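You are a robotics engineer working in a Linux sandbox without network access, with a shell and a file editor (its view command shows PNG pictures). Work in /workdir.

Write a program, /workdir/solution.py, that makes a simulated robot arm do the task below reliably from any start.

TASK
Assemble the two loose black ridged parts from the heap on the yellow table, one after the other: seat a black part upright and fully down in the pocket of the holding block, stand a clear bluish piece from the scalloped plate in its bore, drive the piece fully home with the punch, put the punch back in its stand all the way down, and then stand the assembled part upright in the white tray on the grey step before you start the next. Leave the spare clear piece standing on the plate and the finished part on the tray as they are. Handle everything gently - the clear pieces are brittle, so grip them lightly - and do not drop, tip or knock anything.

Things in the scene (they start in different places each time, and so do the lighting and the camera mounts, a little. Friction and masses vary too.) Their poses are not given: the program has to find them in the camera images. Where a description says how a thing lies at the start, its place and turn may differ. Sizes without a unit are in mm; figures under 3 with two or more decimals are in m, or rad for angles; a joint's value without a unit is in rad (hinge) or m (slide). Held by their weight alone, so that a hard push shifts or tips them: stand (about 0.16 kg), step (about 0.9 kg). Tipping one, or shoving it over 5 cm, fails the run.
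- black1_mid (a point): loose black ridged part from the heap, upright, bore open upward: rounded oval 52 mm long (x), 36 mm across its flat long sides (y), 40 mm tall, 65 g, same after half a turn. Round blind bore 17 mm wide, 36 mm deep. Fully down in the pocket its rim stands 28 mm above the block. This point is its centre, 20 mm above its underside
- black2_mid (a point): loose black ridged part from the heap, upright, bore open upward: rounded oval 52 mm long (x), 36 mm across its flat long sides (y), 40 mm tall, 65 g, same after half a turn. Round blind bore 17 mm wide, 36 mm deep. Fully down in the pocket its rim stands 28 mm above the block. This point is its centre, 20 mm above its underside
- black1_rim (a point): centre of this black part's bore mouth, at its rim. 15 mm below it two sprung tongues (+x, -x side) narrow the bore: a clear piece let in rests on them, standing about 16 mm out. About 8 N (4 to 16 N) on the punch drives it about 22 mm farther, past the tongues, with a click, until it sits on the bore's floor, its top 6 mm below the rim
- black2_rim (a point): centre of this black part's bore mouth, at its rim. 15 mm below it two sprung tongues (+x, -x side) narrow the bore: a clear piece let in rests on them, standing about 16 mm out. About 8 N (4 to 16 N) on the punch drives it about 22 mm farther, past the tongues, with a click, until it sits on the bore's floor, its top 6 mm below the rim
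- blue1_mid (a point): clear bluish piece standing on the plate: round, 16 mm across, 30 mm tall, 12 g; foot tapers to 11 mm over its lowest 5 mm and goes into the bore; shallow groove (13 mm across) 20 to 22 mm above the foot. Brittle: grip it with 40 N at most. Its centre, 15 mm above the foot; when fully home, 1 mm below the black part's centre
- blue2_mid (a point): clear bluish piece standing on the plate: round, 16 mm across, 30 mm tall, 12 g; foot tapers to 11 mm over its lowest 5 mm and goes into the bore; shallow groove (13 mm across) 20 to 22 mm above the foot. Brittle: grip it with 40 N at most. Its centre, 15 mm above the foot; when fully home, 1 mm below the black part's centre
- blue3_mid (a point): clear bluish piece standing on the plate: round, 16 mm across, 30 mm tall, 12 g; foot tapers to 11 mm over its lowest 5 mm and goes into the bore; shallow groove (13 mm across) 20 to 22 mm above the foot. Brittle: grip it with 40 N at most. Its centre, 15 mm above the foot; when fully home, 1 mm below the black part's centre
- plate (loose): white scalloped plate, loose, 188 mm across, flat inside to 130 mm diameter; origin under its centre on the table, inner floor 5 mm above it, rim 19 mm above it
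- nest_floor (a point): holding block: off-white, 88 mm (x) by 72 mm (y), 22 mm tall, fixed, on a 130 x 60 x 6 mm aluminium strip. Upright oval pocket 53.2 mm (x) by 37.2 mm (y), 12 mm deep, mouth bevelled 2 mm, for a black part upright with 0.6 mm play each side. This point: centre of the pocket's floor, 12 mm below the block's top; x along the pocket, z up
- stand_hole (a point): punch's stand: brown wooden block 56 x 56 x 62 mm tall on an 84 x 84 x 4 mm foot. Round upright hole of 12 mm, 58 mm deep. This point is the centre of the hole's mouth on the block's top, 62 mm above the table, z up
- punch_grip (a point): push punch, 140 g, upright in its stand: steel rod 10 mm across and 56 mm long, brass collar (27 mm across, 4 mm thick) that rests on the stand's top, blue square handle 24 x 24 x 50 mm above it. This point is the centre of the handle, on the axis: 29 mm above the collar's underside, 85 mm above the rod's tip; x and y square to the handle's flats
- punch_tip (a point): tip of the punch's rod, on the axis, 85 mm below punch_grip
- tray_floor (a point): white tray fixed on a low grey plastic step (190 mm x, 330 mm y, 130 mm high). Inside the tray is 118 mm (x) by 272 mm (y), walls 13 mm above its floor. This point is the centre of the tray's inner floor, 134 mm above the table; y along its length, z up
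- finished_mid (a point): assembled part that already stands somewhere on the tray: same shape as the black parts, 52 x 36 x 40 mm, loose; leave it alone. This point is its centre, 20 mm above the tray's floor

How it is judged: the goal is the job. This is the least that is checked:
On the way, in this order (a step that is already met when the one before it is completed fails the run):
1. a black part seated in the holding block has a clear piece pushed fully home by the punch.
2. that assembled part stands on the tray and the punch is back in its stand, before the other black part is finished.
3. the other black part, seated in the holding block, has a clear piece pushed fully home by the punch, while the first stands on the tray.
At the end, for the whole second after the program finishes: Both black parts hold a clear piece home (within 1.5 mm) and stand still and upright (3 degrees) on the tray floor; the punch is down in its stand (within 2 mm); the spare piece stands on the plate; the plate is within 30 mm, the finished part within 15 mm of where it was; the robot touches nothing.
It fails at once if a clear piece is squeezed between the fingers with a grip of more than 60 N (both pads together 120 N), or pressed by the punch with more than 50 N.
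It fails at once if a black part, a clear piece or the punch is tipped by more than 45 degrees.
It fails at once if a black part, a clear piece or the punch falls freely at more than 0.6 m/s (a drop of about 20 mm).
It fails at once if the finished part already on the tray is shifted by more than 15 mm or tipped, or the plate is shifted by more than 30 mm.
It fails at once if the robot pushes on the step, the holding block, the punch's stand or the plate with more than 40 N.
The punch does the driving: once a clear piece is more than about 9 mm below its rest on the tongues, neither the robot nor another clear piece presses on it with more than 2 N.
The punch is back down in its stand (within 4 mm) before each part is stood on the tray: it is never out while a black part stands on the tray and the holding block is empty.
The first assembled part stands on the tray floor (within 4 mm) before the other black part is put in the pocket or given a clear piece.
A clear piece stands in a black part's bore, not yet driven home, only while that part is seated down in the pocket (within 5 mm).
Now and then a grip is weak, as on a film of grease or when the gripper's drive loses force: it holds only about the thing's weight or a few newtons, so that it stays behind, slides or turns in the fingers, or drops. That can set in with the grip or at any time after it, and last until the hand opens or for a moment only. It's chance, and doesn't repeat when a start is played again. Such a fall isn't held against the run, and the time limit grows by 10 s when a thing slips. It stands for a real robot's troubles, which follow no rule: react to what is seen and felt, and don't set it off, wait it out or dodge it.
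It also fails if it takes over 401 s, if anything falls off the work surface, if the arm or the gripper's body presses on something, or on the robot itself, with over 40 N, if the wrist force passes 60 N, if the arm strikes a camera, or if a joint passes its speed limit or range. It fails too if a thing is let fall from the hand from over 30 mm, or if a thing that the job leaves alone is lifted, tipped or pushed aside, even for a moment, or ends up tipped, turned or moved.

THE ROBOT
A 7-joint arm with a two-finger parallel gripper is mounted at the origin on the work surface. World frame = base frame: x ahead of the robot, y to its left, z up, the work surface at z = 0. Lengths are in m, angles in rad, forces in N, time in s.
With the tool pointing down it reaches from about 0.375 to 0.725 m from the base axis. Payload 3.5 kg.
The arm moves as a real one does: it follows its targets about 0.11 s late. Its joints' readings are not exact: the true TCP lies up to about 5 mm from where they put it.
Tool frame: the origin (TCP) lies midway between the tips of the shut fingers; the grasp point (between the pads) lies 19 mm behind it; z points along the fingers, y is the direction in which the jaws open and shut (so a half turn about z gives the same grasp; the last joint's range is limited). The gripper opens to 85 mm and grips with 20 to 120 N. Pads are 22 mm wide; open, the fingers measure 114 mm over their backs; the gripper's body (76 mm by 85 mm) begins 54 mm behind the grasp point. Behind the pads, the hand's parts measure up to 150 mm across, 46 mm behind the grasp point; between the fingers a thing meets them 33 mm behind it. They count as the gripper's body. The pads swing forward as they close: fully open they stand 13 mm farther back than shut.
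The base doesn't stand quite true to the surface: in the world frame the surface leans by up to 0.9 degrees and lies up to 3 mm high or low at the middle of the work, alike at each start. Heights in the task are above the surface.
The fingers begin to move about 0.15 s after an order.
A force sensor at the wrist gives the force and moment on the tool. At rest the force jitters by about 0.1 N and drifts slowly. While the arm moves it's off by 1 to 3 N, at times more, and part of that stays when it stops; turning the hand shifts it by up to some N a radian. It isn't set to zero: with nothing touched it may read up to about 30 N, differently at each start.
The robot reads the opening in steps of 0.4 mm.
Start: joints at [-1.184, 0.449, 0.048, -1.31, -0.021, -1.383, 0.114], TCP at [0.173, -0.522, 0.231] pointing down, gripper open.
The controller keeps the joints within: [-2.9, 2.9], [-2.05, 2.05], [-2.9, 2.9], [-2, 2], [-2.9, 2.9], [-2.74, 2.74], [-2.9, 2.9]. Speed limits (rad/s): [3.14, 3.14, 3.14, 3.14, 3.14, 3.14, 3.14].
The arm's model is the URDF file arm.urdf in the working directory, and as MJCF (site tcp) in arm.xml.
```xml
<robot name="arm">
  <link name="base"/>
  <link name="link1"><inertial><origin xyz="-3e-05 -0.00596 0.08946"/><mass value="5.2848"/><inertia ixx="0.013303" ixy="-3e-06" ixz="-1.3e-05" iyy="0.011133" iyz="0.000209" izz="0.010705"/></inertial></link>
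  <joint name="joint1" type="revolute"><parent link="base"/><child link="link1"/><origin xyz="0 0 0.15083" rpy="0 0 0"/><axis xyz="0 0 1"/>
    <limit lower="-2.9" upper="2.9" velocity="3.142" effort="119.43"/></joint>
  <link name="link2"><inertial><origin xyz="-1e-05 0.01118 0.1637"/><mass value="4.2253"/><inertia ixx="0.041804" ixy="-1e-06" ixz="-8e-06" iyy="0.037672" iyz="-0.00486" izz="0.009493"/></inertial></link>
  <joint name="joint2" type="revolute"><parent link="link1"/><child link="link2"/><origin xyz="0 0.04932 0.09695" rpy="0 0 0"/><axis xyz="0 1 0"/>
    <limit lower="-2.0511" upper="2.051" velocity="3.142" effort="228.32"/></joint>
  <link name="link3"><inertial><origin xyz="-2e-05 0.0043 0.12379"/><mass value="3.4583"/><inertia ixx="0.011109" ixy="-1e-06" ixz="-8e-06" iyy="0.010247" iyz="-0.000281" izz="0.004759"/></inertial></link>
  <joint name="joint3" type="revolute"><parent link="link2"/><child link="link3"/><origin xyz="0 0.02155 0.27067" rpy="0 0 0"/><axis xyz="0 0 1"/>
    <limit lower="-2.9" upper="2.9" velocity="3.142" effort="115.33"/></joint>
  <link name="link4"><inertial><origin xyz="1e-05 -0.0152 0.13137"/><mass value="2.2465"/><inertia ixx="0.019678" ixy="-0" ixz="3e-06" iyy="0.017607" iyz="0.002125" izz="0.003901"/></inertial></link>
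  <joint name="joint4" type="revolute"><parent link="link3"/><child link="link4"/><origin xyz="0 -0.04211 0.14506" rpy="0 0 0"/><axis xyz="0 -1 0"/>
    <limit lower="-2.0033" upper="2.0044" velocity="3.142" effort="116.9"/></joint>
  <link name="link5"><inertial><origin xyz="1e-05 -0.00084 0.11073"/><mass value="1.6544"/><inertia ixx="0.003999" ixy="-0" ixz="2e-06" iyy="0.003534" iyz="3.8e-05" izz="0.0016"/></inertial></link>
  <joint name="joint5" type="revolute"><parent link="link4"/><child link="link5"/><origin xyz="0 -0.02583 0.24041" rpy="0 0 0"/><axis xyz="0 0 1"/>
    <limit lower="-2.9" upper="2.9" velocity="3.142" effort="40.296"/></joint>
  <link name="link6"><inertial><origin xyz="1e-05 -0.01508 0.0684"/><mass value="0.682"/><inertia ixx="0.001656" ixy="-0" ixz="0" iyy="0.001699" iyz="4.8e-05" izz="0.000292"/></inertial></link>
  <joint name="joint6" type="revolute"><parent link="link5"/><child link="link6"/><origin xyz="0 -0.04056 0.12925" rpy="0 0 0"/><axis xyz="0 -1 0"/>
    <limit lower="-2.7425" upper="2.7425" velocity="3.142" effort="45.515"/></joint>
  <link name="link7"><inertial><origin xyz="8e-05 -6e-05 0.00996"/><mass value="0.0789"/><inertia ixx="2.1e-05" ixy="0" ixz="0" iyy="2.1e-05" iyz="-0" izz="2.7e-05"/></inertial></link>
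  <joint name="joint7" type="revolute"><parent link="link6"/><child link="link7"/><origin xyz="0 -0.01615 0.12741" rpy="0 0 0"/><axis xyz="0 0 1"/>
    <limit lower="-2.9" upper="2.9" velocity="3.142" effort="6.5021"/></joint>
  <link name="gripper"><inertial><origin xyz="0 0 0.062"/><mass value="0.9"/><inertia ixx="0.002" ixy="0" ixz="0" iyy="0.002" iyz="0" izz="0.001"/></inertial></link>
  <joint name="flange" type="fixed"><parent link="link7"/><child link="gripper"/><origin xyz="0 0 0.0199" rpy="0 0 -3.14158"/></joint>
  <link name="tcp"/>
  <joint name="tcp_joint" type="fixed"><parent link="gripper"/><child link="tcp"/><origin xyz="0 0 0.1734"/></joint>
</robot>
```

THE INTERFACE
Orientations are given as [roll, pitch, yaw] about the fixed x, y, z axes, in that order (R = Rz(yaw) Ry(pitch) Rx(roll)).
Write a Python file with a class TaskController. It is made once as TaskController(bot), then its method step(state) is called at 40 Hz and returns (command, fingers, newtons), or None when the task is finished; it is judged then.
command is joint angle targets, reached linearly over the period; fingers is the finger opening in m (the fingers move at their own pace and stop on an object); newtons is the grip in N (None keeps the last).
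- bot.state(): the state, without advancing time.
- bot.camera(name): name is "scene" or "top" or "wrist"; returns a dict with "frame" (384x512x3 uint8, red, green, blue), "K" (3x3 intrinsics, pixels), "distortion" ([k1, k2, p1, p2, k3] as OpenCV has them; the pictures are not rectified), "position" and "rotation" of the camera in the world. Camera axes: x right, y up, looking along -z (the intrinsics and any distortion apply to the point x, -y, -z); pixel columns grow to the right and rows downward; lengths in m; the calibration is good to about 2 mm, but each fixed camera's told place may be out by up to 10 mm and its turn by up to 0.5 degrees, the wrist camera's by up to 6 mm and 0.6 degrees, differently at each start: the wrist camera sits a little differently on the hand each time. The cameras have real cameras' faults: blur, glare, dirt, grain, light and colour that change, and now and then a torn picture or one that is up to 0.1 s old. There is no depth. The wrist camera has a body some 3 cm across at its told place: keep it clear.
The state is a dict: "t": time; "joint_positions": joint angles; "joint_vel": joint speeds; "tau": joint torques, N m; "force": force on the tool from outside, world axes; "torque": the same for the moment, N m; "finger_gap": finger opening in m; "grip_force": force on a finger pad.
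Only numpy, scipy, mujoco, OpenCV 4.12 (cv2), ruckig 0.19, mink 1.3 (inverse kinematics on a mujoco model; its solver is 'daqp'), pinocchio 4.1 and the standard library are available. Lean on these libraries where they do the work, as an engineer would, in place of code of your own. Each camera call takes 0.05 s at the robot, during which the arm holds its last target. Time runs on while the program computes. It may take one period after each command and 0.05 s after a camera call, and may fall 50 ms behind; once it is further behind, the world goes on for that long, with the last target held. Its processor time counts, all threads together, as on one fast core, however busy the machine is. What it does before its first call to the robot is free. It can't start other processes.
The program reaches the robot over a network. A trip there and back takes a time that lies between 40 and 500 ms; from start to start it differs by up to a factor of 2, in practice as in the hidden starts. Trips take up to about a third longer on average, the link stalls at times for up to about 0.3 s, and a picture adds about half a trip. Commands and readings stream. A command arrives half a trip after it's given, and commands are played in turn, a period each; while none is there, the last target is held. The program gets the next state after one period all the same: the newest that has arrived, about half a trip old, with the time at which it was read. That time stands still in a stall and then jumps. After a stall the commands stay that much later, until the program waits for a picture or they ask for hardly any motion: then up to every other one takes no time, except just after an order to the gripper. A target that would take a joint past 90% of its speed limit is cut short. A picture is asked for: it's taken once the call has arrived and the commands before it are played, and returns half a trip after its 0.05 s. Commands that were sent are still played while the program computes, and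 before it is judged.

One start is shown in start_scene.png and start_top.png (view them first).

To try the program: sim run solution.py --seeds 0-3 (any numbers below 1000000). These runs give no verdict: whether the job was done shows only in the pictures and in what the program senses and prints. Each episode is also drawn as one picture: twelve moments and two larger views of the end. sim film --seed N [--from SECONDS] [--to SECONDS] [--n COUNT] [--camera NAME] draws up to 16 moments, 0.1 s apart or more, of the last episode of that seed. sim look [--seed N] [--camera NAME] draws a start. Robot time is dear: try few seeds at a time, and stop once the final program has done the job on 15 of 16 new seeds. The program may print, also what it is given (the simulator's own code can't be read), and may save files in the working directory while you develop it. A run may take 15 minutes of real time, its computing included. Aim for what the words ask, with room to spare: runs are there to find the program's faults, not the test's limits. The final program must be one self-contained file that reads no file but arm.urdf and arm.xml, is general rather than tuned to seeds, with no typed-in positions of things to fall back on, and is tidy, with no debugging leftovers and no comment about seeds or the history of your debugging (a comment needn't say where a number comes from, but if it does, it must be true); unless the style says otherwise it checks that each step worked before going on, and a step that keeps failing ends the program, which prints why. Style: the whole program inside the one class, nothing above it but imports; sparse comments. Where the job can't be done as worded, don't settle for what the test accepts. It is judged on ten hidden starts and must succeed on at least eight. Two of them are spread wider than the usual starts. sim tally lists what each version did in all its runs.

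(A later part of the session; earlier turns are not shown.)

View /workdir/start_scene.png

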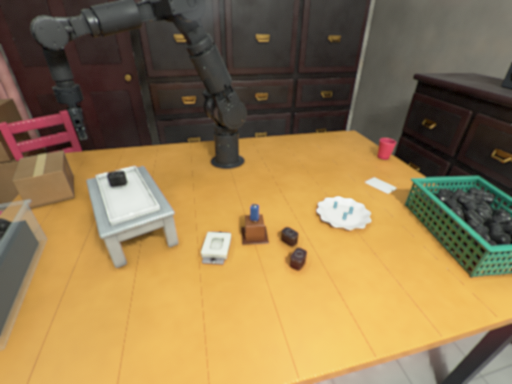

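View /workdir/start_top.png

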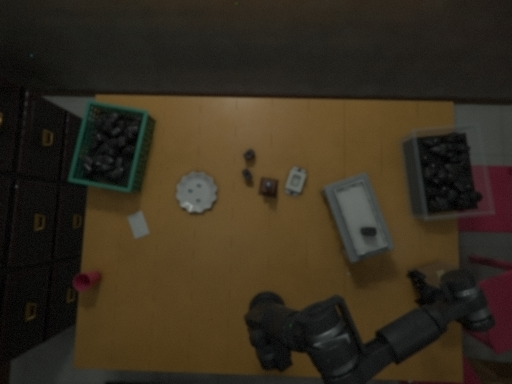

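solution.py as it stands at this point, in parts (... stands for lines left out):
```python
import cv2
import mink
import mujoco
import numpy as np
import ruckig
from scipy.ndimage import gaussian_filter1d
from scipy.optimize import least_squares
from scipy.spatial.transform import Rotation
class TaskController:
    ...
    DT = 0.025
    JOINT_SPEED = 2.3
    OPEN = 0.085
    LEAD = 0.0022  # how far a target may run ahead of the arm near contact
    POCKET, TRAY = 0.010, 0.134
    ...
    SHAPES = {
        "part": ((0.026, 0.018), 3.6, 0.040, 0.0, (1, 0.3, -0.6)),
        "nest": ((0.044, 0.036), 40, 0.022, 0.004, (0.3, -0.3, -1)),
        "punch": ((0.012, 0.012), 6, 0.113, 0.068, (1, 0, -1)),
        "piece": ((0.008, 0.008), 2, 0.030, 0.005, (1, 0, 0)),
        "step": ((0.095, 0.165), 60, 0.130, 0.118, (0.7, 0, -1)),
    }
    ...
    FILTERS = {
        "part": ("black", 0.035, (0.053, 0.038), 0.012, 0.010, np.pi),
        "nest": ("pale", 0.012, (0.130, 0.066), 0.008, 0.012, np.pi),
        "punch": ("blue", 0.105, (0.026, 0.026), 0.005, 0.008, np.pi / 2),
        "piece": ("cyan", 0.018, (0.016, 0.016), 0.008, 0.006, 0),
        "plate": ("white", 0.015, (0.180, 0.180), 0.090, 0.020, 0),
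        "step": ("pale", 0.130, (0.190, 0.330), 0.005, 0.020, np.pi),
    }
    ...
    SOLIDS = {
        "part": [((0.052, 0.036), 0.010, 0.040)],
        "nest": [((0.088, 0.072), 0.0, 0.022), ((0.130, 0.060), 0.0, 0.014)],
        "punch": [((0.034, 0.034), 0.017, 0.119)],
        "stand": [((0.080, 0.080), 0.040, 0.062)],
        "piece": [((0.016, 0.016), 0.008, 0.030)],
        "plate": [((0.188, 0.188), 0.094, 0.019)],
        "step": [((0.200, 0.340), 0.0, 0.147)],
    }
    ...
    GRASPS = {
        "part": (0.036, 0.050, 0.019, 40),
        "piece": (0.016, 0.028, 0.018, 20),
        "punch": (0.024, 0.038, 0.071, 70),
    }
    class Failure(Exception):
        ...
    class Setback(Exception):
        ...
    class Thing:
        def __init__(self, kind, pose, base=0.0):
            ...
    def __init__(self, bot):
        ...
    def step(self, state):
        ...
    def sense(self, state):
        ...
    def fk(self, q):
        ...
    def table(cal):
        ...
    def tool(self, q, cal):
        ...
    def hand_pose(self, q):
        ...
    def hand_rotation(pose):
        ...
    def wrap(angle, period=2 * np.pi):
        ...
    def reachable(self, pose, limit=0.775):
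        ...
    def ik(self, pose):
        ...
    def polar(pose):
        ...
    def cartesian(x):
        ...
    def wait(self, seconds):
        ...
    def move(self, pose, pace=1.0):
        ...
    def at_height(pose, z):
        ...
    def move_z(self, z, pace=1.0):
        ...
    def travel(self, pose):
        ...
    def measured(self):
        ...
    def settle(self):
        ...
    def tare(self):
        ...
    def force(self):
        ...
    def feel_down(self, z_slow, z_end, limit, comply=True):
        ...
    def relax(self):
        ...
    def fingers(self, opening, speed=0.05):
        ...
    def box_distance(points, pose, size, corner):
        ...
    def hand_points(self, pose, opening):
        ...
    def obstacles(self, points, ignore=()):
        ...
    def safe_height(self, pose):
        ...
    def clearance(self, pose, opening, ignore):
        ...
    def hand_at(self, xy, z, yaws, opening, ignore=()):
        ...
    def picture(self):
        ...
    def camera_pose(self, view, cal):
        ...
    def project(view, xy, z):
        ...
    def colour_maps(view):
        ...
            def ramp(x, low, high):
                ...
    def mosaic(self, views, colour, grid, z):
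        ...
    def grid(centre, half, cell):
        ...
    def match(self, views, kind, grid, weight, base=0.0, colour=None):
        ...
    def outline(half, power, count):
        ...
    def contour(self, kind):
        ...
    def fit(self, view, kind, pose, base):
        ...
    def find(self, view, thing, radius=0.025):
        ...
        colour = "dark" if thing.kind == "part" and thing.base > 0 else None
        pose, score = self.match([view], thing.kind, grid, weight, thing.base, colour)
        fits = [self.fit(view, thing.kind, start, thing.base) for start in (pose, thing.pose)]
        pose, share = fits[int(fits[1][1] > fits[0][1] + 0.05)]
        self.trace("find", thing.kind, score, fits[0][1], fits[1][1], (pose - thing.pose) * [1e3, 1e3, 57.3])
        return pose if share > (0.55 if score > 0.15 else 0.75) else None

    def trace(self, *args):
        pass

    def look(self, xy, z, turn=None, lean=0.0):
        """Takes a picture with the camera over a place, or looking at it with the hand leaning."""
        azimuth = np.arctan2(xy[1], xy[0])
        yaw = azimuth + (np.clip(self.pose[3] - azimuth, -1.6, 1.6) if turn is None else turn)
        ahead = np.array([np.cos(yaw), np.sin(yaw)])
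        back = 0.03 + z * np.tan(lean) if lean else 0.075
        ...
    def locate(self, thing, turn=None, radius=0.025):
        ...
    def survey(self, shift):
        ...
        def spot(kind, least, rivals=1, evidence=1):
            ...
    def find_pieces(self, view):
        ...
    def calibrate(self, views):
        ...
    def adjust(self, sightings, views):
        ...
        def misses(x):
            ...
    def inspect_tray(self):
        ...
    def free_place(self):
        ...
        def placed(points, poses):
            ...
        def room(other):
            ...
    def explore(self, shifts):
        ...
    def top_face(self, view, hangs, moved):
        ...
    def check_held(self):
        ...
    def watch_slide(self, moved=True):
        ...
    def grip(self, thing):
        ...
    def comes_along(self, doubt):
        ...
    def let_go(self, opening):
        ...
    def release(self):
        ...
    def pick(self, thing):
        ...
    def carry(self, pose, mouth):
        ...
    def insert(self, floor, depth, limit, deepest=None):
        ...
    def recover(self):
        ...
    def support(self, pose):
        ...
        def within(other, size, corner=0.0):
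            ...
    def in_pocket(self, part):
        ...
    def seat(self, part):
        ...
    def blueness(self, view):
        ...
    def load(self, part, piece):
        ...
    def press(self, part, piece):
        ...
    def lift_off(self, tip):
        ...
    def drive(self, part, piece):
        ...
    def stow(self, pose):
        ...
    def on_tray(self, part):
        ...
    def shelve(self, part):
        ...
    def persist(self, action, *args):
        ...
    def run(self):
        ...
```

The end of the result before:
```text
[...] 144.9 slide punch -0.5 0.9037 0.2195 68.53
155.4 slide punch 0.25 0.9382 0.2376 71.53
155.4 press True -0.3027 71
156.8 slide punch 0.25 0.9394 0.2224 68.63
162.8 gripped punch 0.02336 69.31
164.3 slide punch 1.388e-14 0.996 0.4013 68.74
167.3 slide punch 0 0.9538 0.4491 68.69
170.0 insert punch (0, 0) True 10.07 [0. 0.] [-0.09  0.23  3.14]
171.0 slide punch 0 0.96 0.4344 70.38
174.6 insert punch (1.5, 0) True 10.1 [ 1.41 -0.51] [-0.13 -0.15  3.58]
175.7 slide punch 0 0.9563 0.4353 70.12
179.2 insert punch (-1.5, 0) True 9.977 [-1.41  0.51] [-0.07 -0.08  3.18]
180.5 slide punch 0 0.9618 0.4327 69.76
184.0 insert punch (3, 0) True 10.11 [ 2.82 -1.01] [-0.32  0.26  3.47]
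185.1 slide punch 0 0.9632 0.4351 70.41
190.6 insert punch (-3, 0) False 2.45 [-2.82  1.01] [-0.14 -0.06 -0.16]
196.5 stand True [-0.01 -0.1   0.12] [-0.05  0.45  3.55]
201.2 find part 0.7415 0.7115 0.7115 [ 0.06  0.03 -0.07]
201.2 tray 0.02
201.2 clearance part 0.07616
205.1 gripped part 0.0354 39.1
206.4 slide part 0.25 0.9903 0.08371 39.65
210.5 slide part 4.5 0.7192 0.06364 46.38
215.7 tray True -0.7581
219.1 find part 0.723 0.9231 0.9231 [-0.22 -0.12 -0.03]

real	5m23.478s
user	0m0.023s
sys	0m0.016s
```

```bash
cd /workdir; cp solution.py dev/traced.py; python - <<'E'
import re
s=open('solution.py').read()
s=s.replace('''    def trace(self, *args):
        pass

''','')
s=re.sub(r'\n *self\.trace\(.*','',s)
open('solution.py','w').write(s)
E
cat -n solution.py | sed -n '1,330p'
```

```bash
cd /workdir; cat -n solution.py | sed -n '330,640p'
```

```bash
cd /workdir; cat -n solution.py | sed -n '640,1000p'
```

```text
     1	import cv2
     2	import mink
     3	import mujoco
     4	import numpy as np
     5	import ruckig
     6	from scipy.ndimage import gaussian_filter1d
     7	from scipy.optimize import least_squares
     8	from scipy.spatial.transform import Rotation
     9	
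    10	
    11	class TaskController:
    12	    """Assembles the two parts, guided by the wrist camera and the force sensor.
    13	
    14	    Work is done in the table's frame (z = 0 on the surface). A hand pose is
    15	    [x, y, z, yaw, tilt about x, tilt about y]; a thing's pose is [x, y, yaw].
    16	    """
    17	
    18	    DT = 0.025
    19	    JOINT_SPEED = 2.3
    20	    OPEN = 0.085
    21	    LEAD = 0.0022  # how far a target may run ahead of the arm near contact
    22	    POCKET, TRAY = 0.010, 0.134
    23	
    24	    # Outlines: half sizes, superellipse power, top, bottom, colour that rises outward.
    25	    SHAPES = {
    26	        "part": ((0.026, 0.018), 3.6, 0.040, 0.0, (1, 0.3, -0.6)),
    27	        "nest": ((0.044, 0.036), 40, 0.022, 0.004, (0.3, -0.3, -1)),
    28	        "punch": ((0.012, 0.012), 6, 0.113, 0.068, (1, 0, -1)),
    29	        "piece": ((0.008, 0.008), 2, 0.030, 0.005, (1, 0, 0)),
    30	        "step": ((0.095, 0.165), 60, 0.130, 0.118, (0.7, 0, -1)),
    31	    }
    32	    # Matched filters: colour map, height, size, corner radius, surround, symmetry.
    33	    FILTERS = {
    34	        "part": ("black", 0.035, (0.053, 0.038), 0.012, 0.010, np.pi),
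    35	        "nest": ("pale", 0.012, (0.130, 0.066), 0.008, 0.012, np.pi),
    36	        "punch": ("blue", 0.105, (0.026, 0.026), 0.005, 0.008, np.pi / 2),
    37	        "piece": ("cyan", 0.018, (0.016, 0.016), 0.008, 0.006, 0),
    38	        "plate": ("white", 0.015, (0.180, 0.180), 0.090, 0.020, 0),
    39	        "step": ("pale", 0.130, (0.190, 0.330), 0.005, 0.020, np.pi),
    40	    }
    41	    # Obstacles: size, corner radius, top.
    42	    SOLIDS = {
    43	        "part": [((0.052, 0.036), 0.010, 0.040)],
    44	        "nest": [((0.088, 0.072), 0.0, 0.022), ((0.130, 0.060), 0.0, 0.014)],
    45	        "punch": [((0.034, 0.034), 0.017, 0.119)],
    46	        "stand": [((0.080, 0.080), 0.040, 0.062)],
    47	        "piece": [((0.016, 0.016), 0.008, 0.030)],
    48	        "plate": [((0.188, 0.188), 0.094, 0.019)],
    49	        "step": [((0.200, 0.340), 0.0, 0.147)],
    50	    }
    51	    # Grasps: width, opening before it, fingertip height on the thing, newtons.
    52	    GRASPS = {
    53	        "part": (0.036, 0.050, 0.019, 40),
    54	        "piece": (0.016, 0.028, 0.018, 20),
    55	        "punch": (0.024, 0.038, 0.071, 70),
    56	    }
    57	
    58	    class Failure(Exception):
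    59	        pass
    60	
    61	    class Setback(Exception):
    62	        pass
    63	
    64	    class Thing:
    65	        def __init__(self, kind, pose, base=0.0):
    66	            self.kind, self.pose, self.base = kind, np.array(pose, float), base
    67	
    68	    def __init__(self, bot):
    69	        cv2.setNumThreads(1)
    70	        self.model = mujoco.MjModel.from_xml_path("arm.xml")
    71	        self.model.jnt_range[3] = (-1.96, -0.25)
    72	        self.model.jnt_range[6] = (-2.86, 2.86)
    73	        self.data = mujoco.MjData(self.model)
    74	        self.ik_config = mink.Configuration(self.model)
    75	        self.ik_limits = [mink.ConfigurationLimit(self.model)]
    76	        self.ik_hand = mink.FrameTask("tcp", "site", 1.0, 0.5)
    77	        self.ik_elbow = mink.PostureTask(self.model, cost=[0, 0, 0.003, 0, 0, 0, 0])
    78	        self.ik_elbow.set_target(np.zeros(7))
    79	        # Camera shift (3) and turn (3), joint offsets (7), table height and lean (3).
    80	        self.cal = np.zeros(16)
    81	        self.things, self.held, self.lost_at = [], None, None
    82	        self.opening, self.newtons = self.OPEN, 20
    83	        self.bot = bot
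    84	        self.state = bot.state()
    85	        self.q = np.array(self.state["joint_positions"])
    86	        self.pose = self.hand_pose(self.q)
    87	        self.job = self.run()
    88	
    89	    def step(self, state):
    90	        self.sense(state)
    91	        try:
    92	            next(self.job)
    93	        except StopIteration:
    94	            return None
    95	        except self.Failure as why:
    96	            print(f"Stopped at {state['t']:.0f} s: {why}")
    97	            return None
    98	        return self.q.copy(), self.opening, self.newtons
    99	
   100	    def sense(self, state):
   101	        self.state = state
   102	        if self.held and self.lost_at is None and state["finger_gap"] < self.GRASPS[self.held.kind][0] - 0.006:
   103	            self.lost_at = self.measured()
   104	
   105	    # ---- kinematics
   106	
   107	    def fk(self, q):
   108	        self.data.qpos[:] = q
   109	        mujoco.mj_kinematics(self.model, self.data)
   110	        return self.data.site_xpos[0].copy(), self.data.site_xmat[0].reshape(3, 3).copy()
   111	
   112	    @staticmethod
   113	    def table(cal):
   114	        rot = Rotation.from_rotvec([cal[14], cal[15], 0]).as_matrix()
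   115	        middle = np.array([0.5, 0, 0])
   116	        return middle + [0, 0, cal[13]] - rot @ middle, rot
   117	
   118	    def tool(self, q, cal):
   119	        origin, lean = self.table(cal)
   120	        p, rot = self.fk(q + cal[6:13])
   121	        return lean.T @ (p - origin), lean.T @ rot
   122	
   123	    def hand_pose(self, q):
   124	        p, rot = self.tool(q, self.cal)
   125	        axis = np.cross([0, 0, -1], rot[:, 2])
   126	        tilt = axis / np.sinc(np.arccos(min(1, -rot[2, 2])) / np.pi)
   127	        level = Rotation.from_rotvec(-tilt).as_matrix() @ rot
   128	        azimuth = np.arctan2(p[1], p[0])
   129	        yaw = azimuth + self.wrap(np.arctan2(level[1, 0], level[0, 0]) - azimuth)
   130	        return np.r_[p, yaw, tilt[:2]]
   131	
   132	    @staticmethod
   133	    def hand_rotation(pose):
   134	        c, s = np.cos(pose[3]), np.sin(pose[3])
   135	        return Rotation.from_rotvec([*pose[4:], 0]).as_matrix() @ [[c, s, 0], [s, -c, 0], [0, 0, -1]]
   136	
   137	    @staticmethod
   138	    def wrap(angle, period=2 * np.pi):
   139	        return (angle + period / 2) % period - period / 2
   140	
   141	    def reachable(self, pose, limit=0.775):
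   142	        wrist = pose[:3] - 0.321 * self.hand_rotation(pose)[:, 2] - [0, 0, 0.248]
   143	        return 0.365 < np.linalg.norm(wrist) < limit
   144	
   145	    def ik(self, pose):
   146	        origin, lean = self.table(self.cal)
   147	        rot = mink.SO3.from_matrix(lean @ self.hand_rotation(pose))
   148	        self.ik_hand.set_target(mink.SE3.from_rotation_and_translation(rot, origin + lean @ pose[:3]))
   149	        self.ik_config.update(self.q + self.cal[6:13])
   150	        for _ in range(3):
   151	            v = mink.solve_ik(self.ik_config, [self.ik_hand, self.ik_elbow], 1.0, "daqp", 1e-4,
   152	                              limits=self.ik_limits)
   153	            self.ik_config.integrate_inplace(v, 1.0)
   154	        if np.linalg.norm(self.ik_hand.compute_error(self.ik_config)) > 0.003:
   155	            raise self.Failure(f"the arm cannot reach {np.round(pose, 3)}")
   156	        return self.ik_config.q - self.cal[6:13]
   157	
   158	    # ---- motion
   159	
   160	    @staticmethod
   161	    def polar(pose):
   162	        return np.r_[np.hypot(pose[0], pose[1]), np.arctan2(pose[1], pose[0]), pose[2:]]
   163	
   164	    @staticmethod
   165	    def cartesian(x):
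   166	        return np.r_[x[0] * np.cos(x[1]), x[0] * np.sin(x[1]), x[2:]]
   167	
   168	    def wait(self, seconds):
   169	        for _ in range(round(seconds / self.DT)):
   170	            yield
   171	
   172	    def move(self, pose, pace=1.0):
   173	        """Sweeps round the base, so that the hand stays within the ring it can reach."""
   174	        plan = ruckig.InputParameter(6)
   175	        plan.current_position = list(self.polar(self.pose))
   176	        plan.target_position = list(self.polar(pose))
   177	        plan.max_velocity = list(pace * np.array([0.22, 0.7, 0.25, 1.6, 0.6, 0.6]))
   178	        acceleration = pace * np.array([0.7, 1.4, 0.8, 4.0, 2.0, 2.0])
   179	        plan.max_acceleration = list(acceleration)
   180	        plan.synchronization = ruckig.Synchronization.Phase
   181	        path = ruckig.Trajectory(6)
   182	        for sharpness in (8.37, 7.91, 7.43):  # ruckig can fail on the border between two profiles
   183	            plan.max_jerk = list(sharpness * acceleration)
   184	            try:
   185	                ruckig.Ruckig(6).calculate(plan, path)
   186	                break
   187	            except ruckig.RuckigError:
   188	                continue
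   189	        else:
   190	            raise self.Failure("no trajectory found")
   191	        t = 0.0
   192	        while t < path.duration:
   193	            dt = self.DT
   194	            for _ in range(4):  # slow down along the path where a joint would be too fast
   195	                waypoint = self.cartesian(np.array(path.at_time(min(t + dt, path.duration))[0]))
   196	                q = self.ik(waypoint)
   197	                haste = np.abs(q - self.q).max() / (self.JOINT_SPEED * self.DT)
   198	                if haste < 1.05:
   199	                    break
   200	                dt /= haste
   201	            else:
   202	                raise self.Failure("the path runs through a singular pose")
   203	            self.q, self.pose, t = q, waypoint, t + dt
   204	            yield
   205	
   206	    @staticmethod
   207	    def at_height(pose, z):
   208	        return np.r_[pose[:2], z, pose[3:]]
   209	
   210	    def move_z(self, z, pace=1.0):
   211	        yield from self.move(self.at_height(self.pose, z), pace)
   212	
   213	    def travel(self, pose):
   214	        """Goes to a pose, rising over whatever is in the way."""
   215	        start, end = self.polar(self.pose), self.polar(pose)
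   216	        path = [self.cartesian(start + s * (end - start)) for s in np.linspace(0, 1, 25)]
   217	        floors = np.array([self.safe_height(p) for p in path])
   218	        pace = 0.8 if self.held else 1.0
   219	        if all(p[2] >= floor for p, floor in zip(path, floors)):
   220	            yield from self.move(pose, pace)
   221	            return
   222	        yield from self.move_z(max(floors.max(), self.pose[2]), pace)
   223	        yield from self.move(self.at_height(pose, max(floors.max(), pose[2])), pace)
   224	        yield from self.move(pose, pace)
   225	
   226	    def measured(self):
   227	        return self.tool(np.array(self.state["joint_positions"]), self.cal)[0]
   228	
   229	    def settle(self):
   230	        """Waits until the readings show the arm at rest on its target."""
   231	        yield from self.wait(0.1)
   232	        for _ in range(60):
   233	            if np.linalg.norm(self.measured() - self.pose[:3]) < 0.0005 and \
   234	                    np.abs(self.state["joint_vel"]).max() < 0.01:
   235	                break
   236	            yield
   237	
   238	    def tare(self):
   239	        yield from self.settle()
   240	        forces = []
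   241	        for _ in range(8):
   242	            forces.append(self.state["force"])
   243	            yield
   244	        self.zero = np.mean(forces, axis=0)
   245	
   246	    def force(self):
   247	        return np.array(self.state["force"]) - self.zero
   248	
   249	    def feel_down(self, z_slow, z_end, limit, comply=True):
   250	        """Lowers the hand to z_end, creeping below z_slow; returns True if the force limit stops it."""
   251	        for _ in range(round((max(self.pose[2] - z_end, 0) / 0.001 + 3) / self.DT)):
   252	            force, z = self.force(), self.measured()[2]
   253	            if force[2] > limit:
   254	                return True
   255	            if z < z_end + 0.0005 or self.lost_at is not None:
   256	                return False
   257	            pose = self.pose.copy()
   258	            speed = 0.006 if pose[2] > z_slow and force[2] < 8 else 0.0018
   259	            advance = np.clip(pose[2] - z + self.LEAD, 0.0012 * self.DT, speed * self.DT)
   260	            pose[2] = max(pose[2] - advance, z_end - 0.0005)
   261	            side = np.linalg.norm(force[:2])
   262	            if comply and side > 1.5:
   263	                pose[:2] += force[:2] / side * min((side - 1.5) * 0.0003, 0.002) * self.DT
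   264	            self.q, self.pose = self.ik(pose), pose
   265	            yield
   266	        return False
   267	
   268	    def relax(self):
   269	        yield from self.move_z(max(self.pose[2], self.measured()[2]))
   270	
   271	    def fingers(self, opening, speed=0.05):
   272	        for gap in np.linspace(self.opening, opening, 2 + int(abs(opening - self.opening) / speed / self.DT)):
   273	            self.opening = gap
   274	            yield
   275	
   276	    # ---- clearances
   277	
   278	    @staticmethod
   279	    def box_distance(points, pose, size, corner):
   280	        c, s = np.cos(pose[2]), np.sin(pose[2])
   281	        d = np.abs((points - pose[:2]) @ [[c, -s], [s, c]]) - (np.array(size) / 2 - corner)
   282	        return np.linalg.norm(np.maximum(d, 0), axis=-1) + np.minimum(d.max(axis=-1), 0) - corner
   283	
   284	    def hand_points(self, pose, opening):
   285	        """Points on the fingers, linkage, body, camera and whatever is held."""
   286	        half = opening / 2
   287	        rings = [(0.011, half, 0), (0.011, half + 0.0145, 0), (0.016, half + 0.028, 0.036),
   288	                 (0.020, 0.075, 0.055), (0.020, 0.050, 0.052), (0.038, 0.043, 0.070)]
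   289	        points = [(i * x, j * y, -h) for x, y, h in rings for i in (-1, 0, 1) for j in (-1, 1)]
   290	        points += [(x, y, -0.120) for x in (0.055, 0.100) for y in (-0.02, 0.02)]
   291	        if self.held:
   292	            x, y = self.SHAPES[self.held.kind][0]
   293	            points += [(i * x, j * y, self.hang) for i in (-1, 0, 1) for j in (-1, 0, 1)]
   294	        return pose[:3] + np.array(points) @ self.hand_rotation(pose).T
   295	
   296	    def obstacles(self, points, ignore=()):
   297	        for thing in self.things:
   298	            if thing is not self.held and thing not in ignore:
   299	                for size, corner, top in self.SOLIDS[thing.kind]:
   300	                    yield self.box_distance(points[:, :2], thing.pose, size, corner), thing.base + top
   301	
   302	    def safe_height(self, pose):
   303	        points = self.hand_points(pose, max(self.opening, self.state["finger_gap"]))
   304	        floor = np.zeros(len(points))
   305	        for distance, top in self.obstacles(points):
   306	            floor = np.maximum(floor, top * (distance < 0.025))
   307	        return pose[2] + (floor - points[:, 2]).max() + (0.016 if self.held else 0.011)
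   308	
   309	    def clearance(self, pose, opening, ignore):
   310	        points = self.hand_points(pose, opening)
   311	        return min(np.where(points[:, 2] < top + 0.003, distance, 1).min()
   312	                   for distance, top in self.obstacles(points, ignore))
   313	
   314	    def hand_at(self, xy, z, yaws, opening, ignore=()):
   315	        """The upright hand pose with the most room, turned little where there is a choice."""
   316	        azimuth = np.arctan2(xy[1], xy[0])
   317	        turns = [t for t in self.wrap(np.array(yaws) - azimuth) if abs(t) < 2.3]
   318	        poses = [np.r_[xy[:2], z, azimuth + t, 0, 0] for t in turns]
   319	        return max(poses, key=lambda p: min(self.clearance(p, opening, ignore), 0.02)
   320	                   - 0.001 * abs(p[3] - azimuth) - 0.0005 * abs(p[3] - self.pose[3]))
   321	
   322	    # ---- vision
   323	
   324	    def picture(self):
   325	        yield from self.wait(0.3)
   326	        shot = self.bot.camera("wrist")
   327	        self.sense(self.bot.state())
   328	        q = np.array(self.state["joint_positions"])
   329	        p, rot = self.fk(q)
   330	        told = Rotation.from_euler("xyz", shot["rotation"]).as_matrix() * [1, -1, -1]
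```

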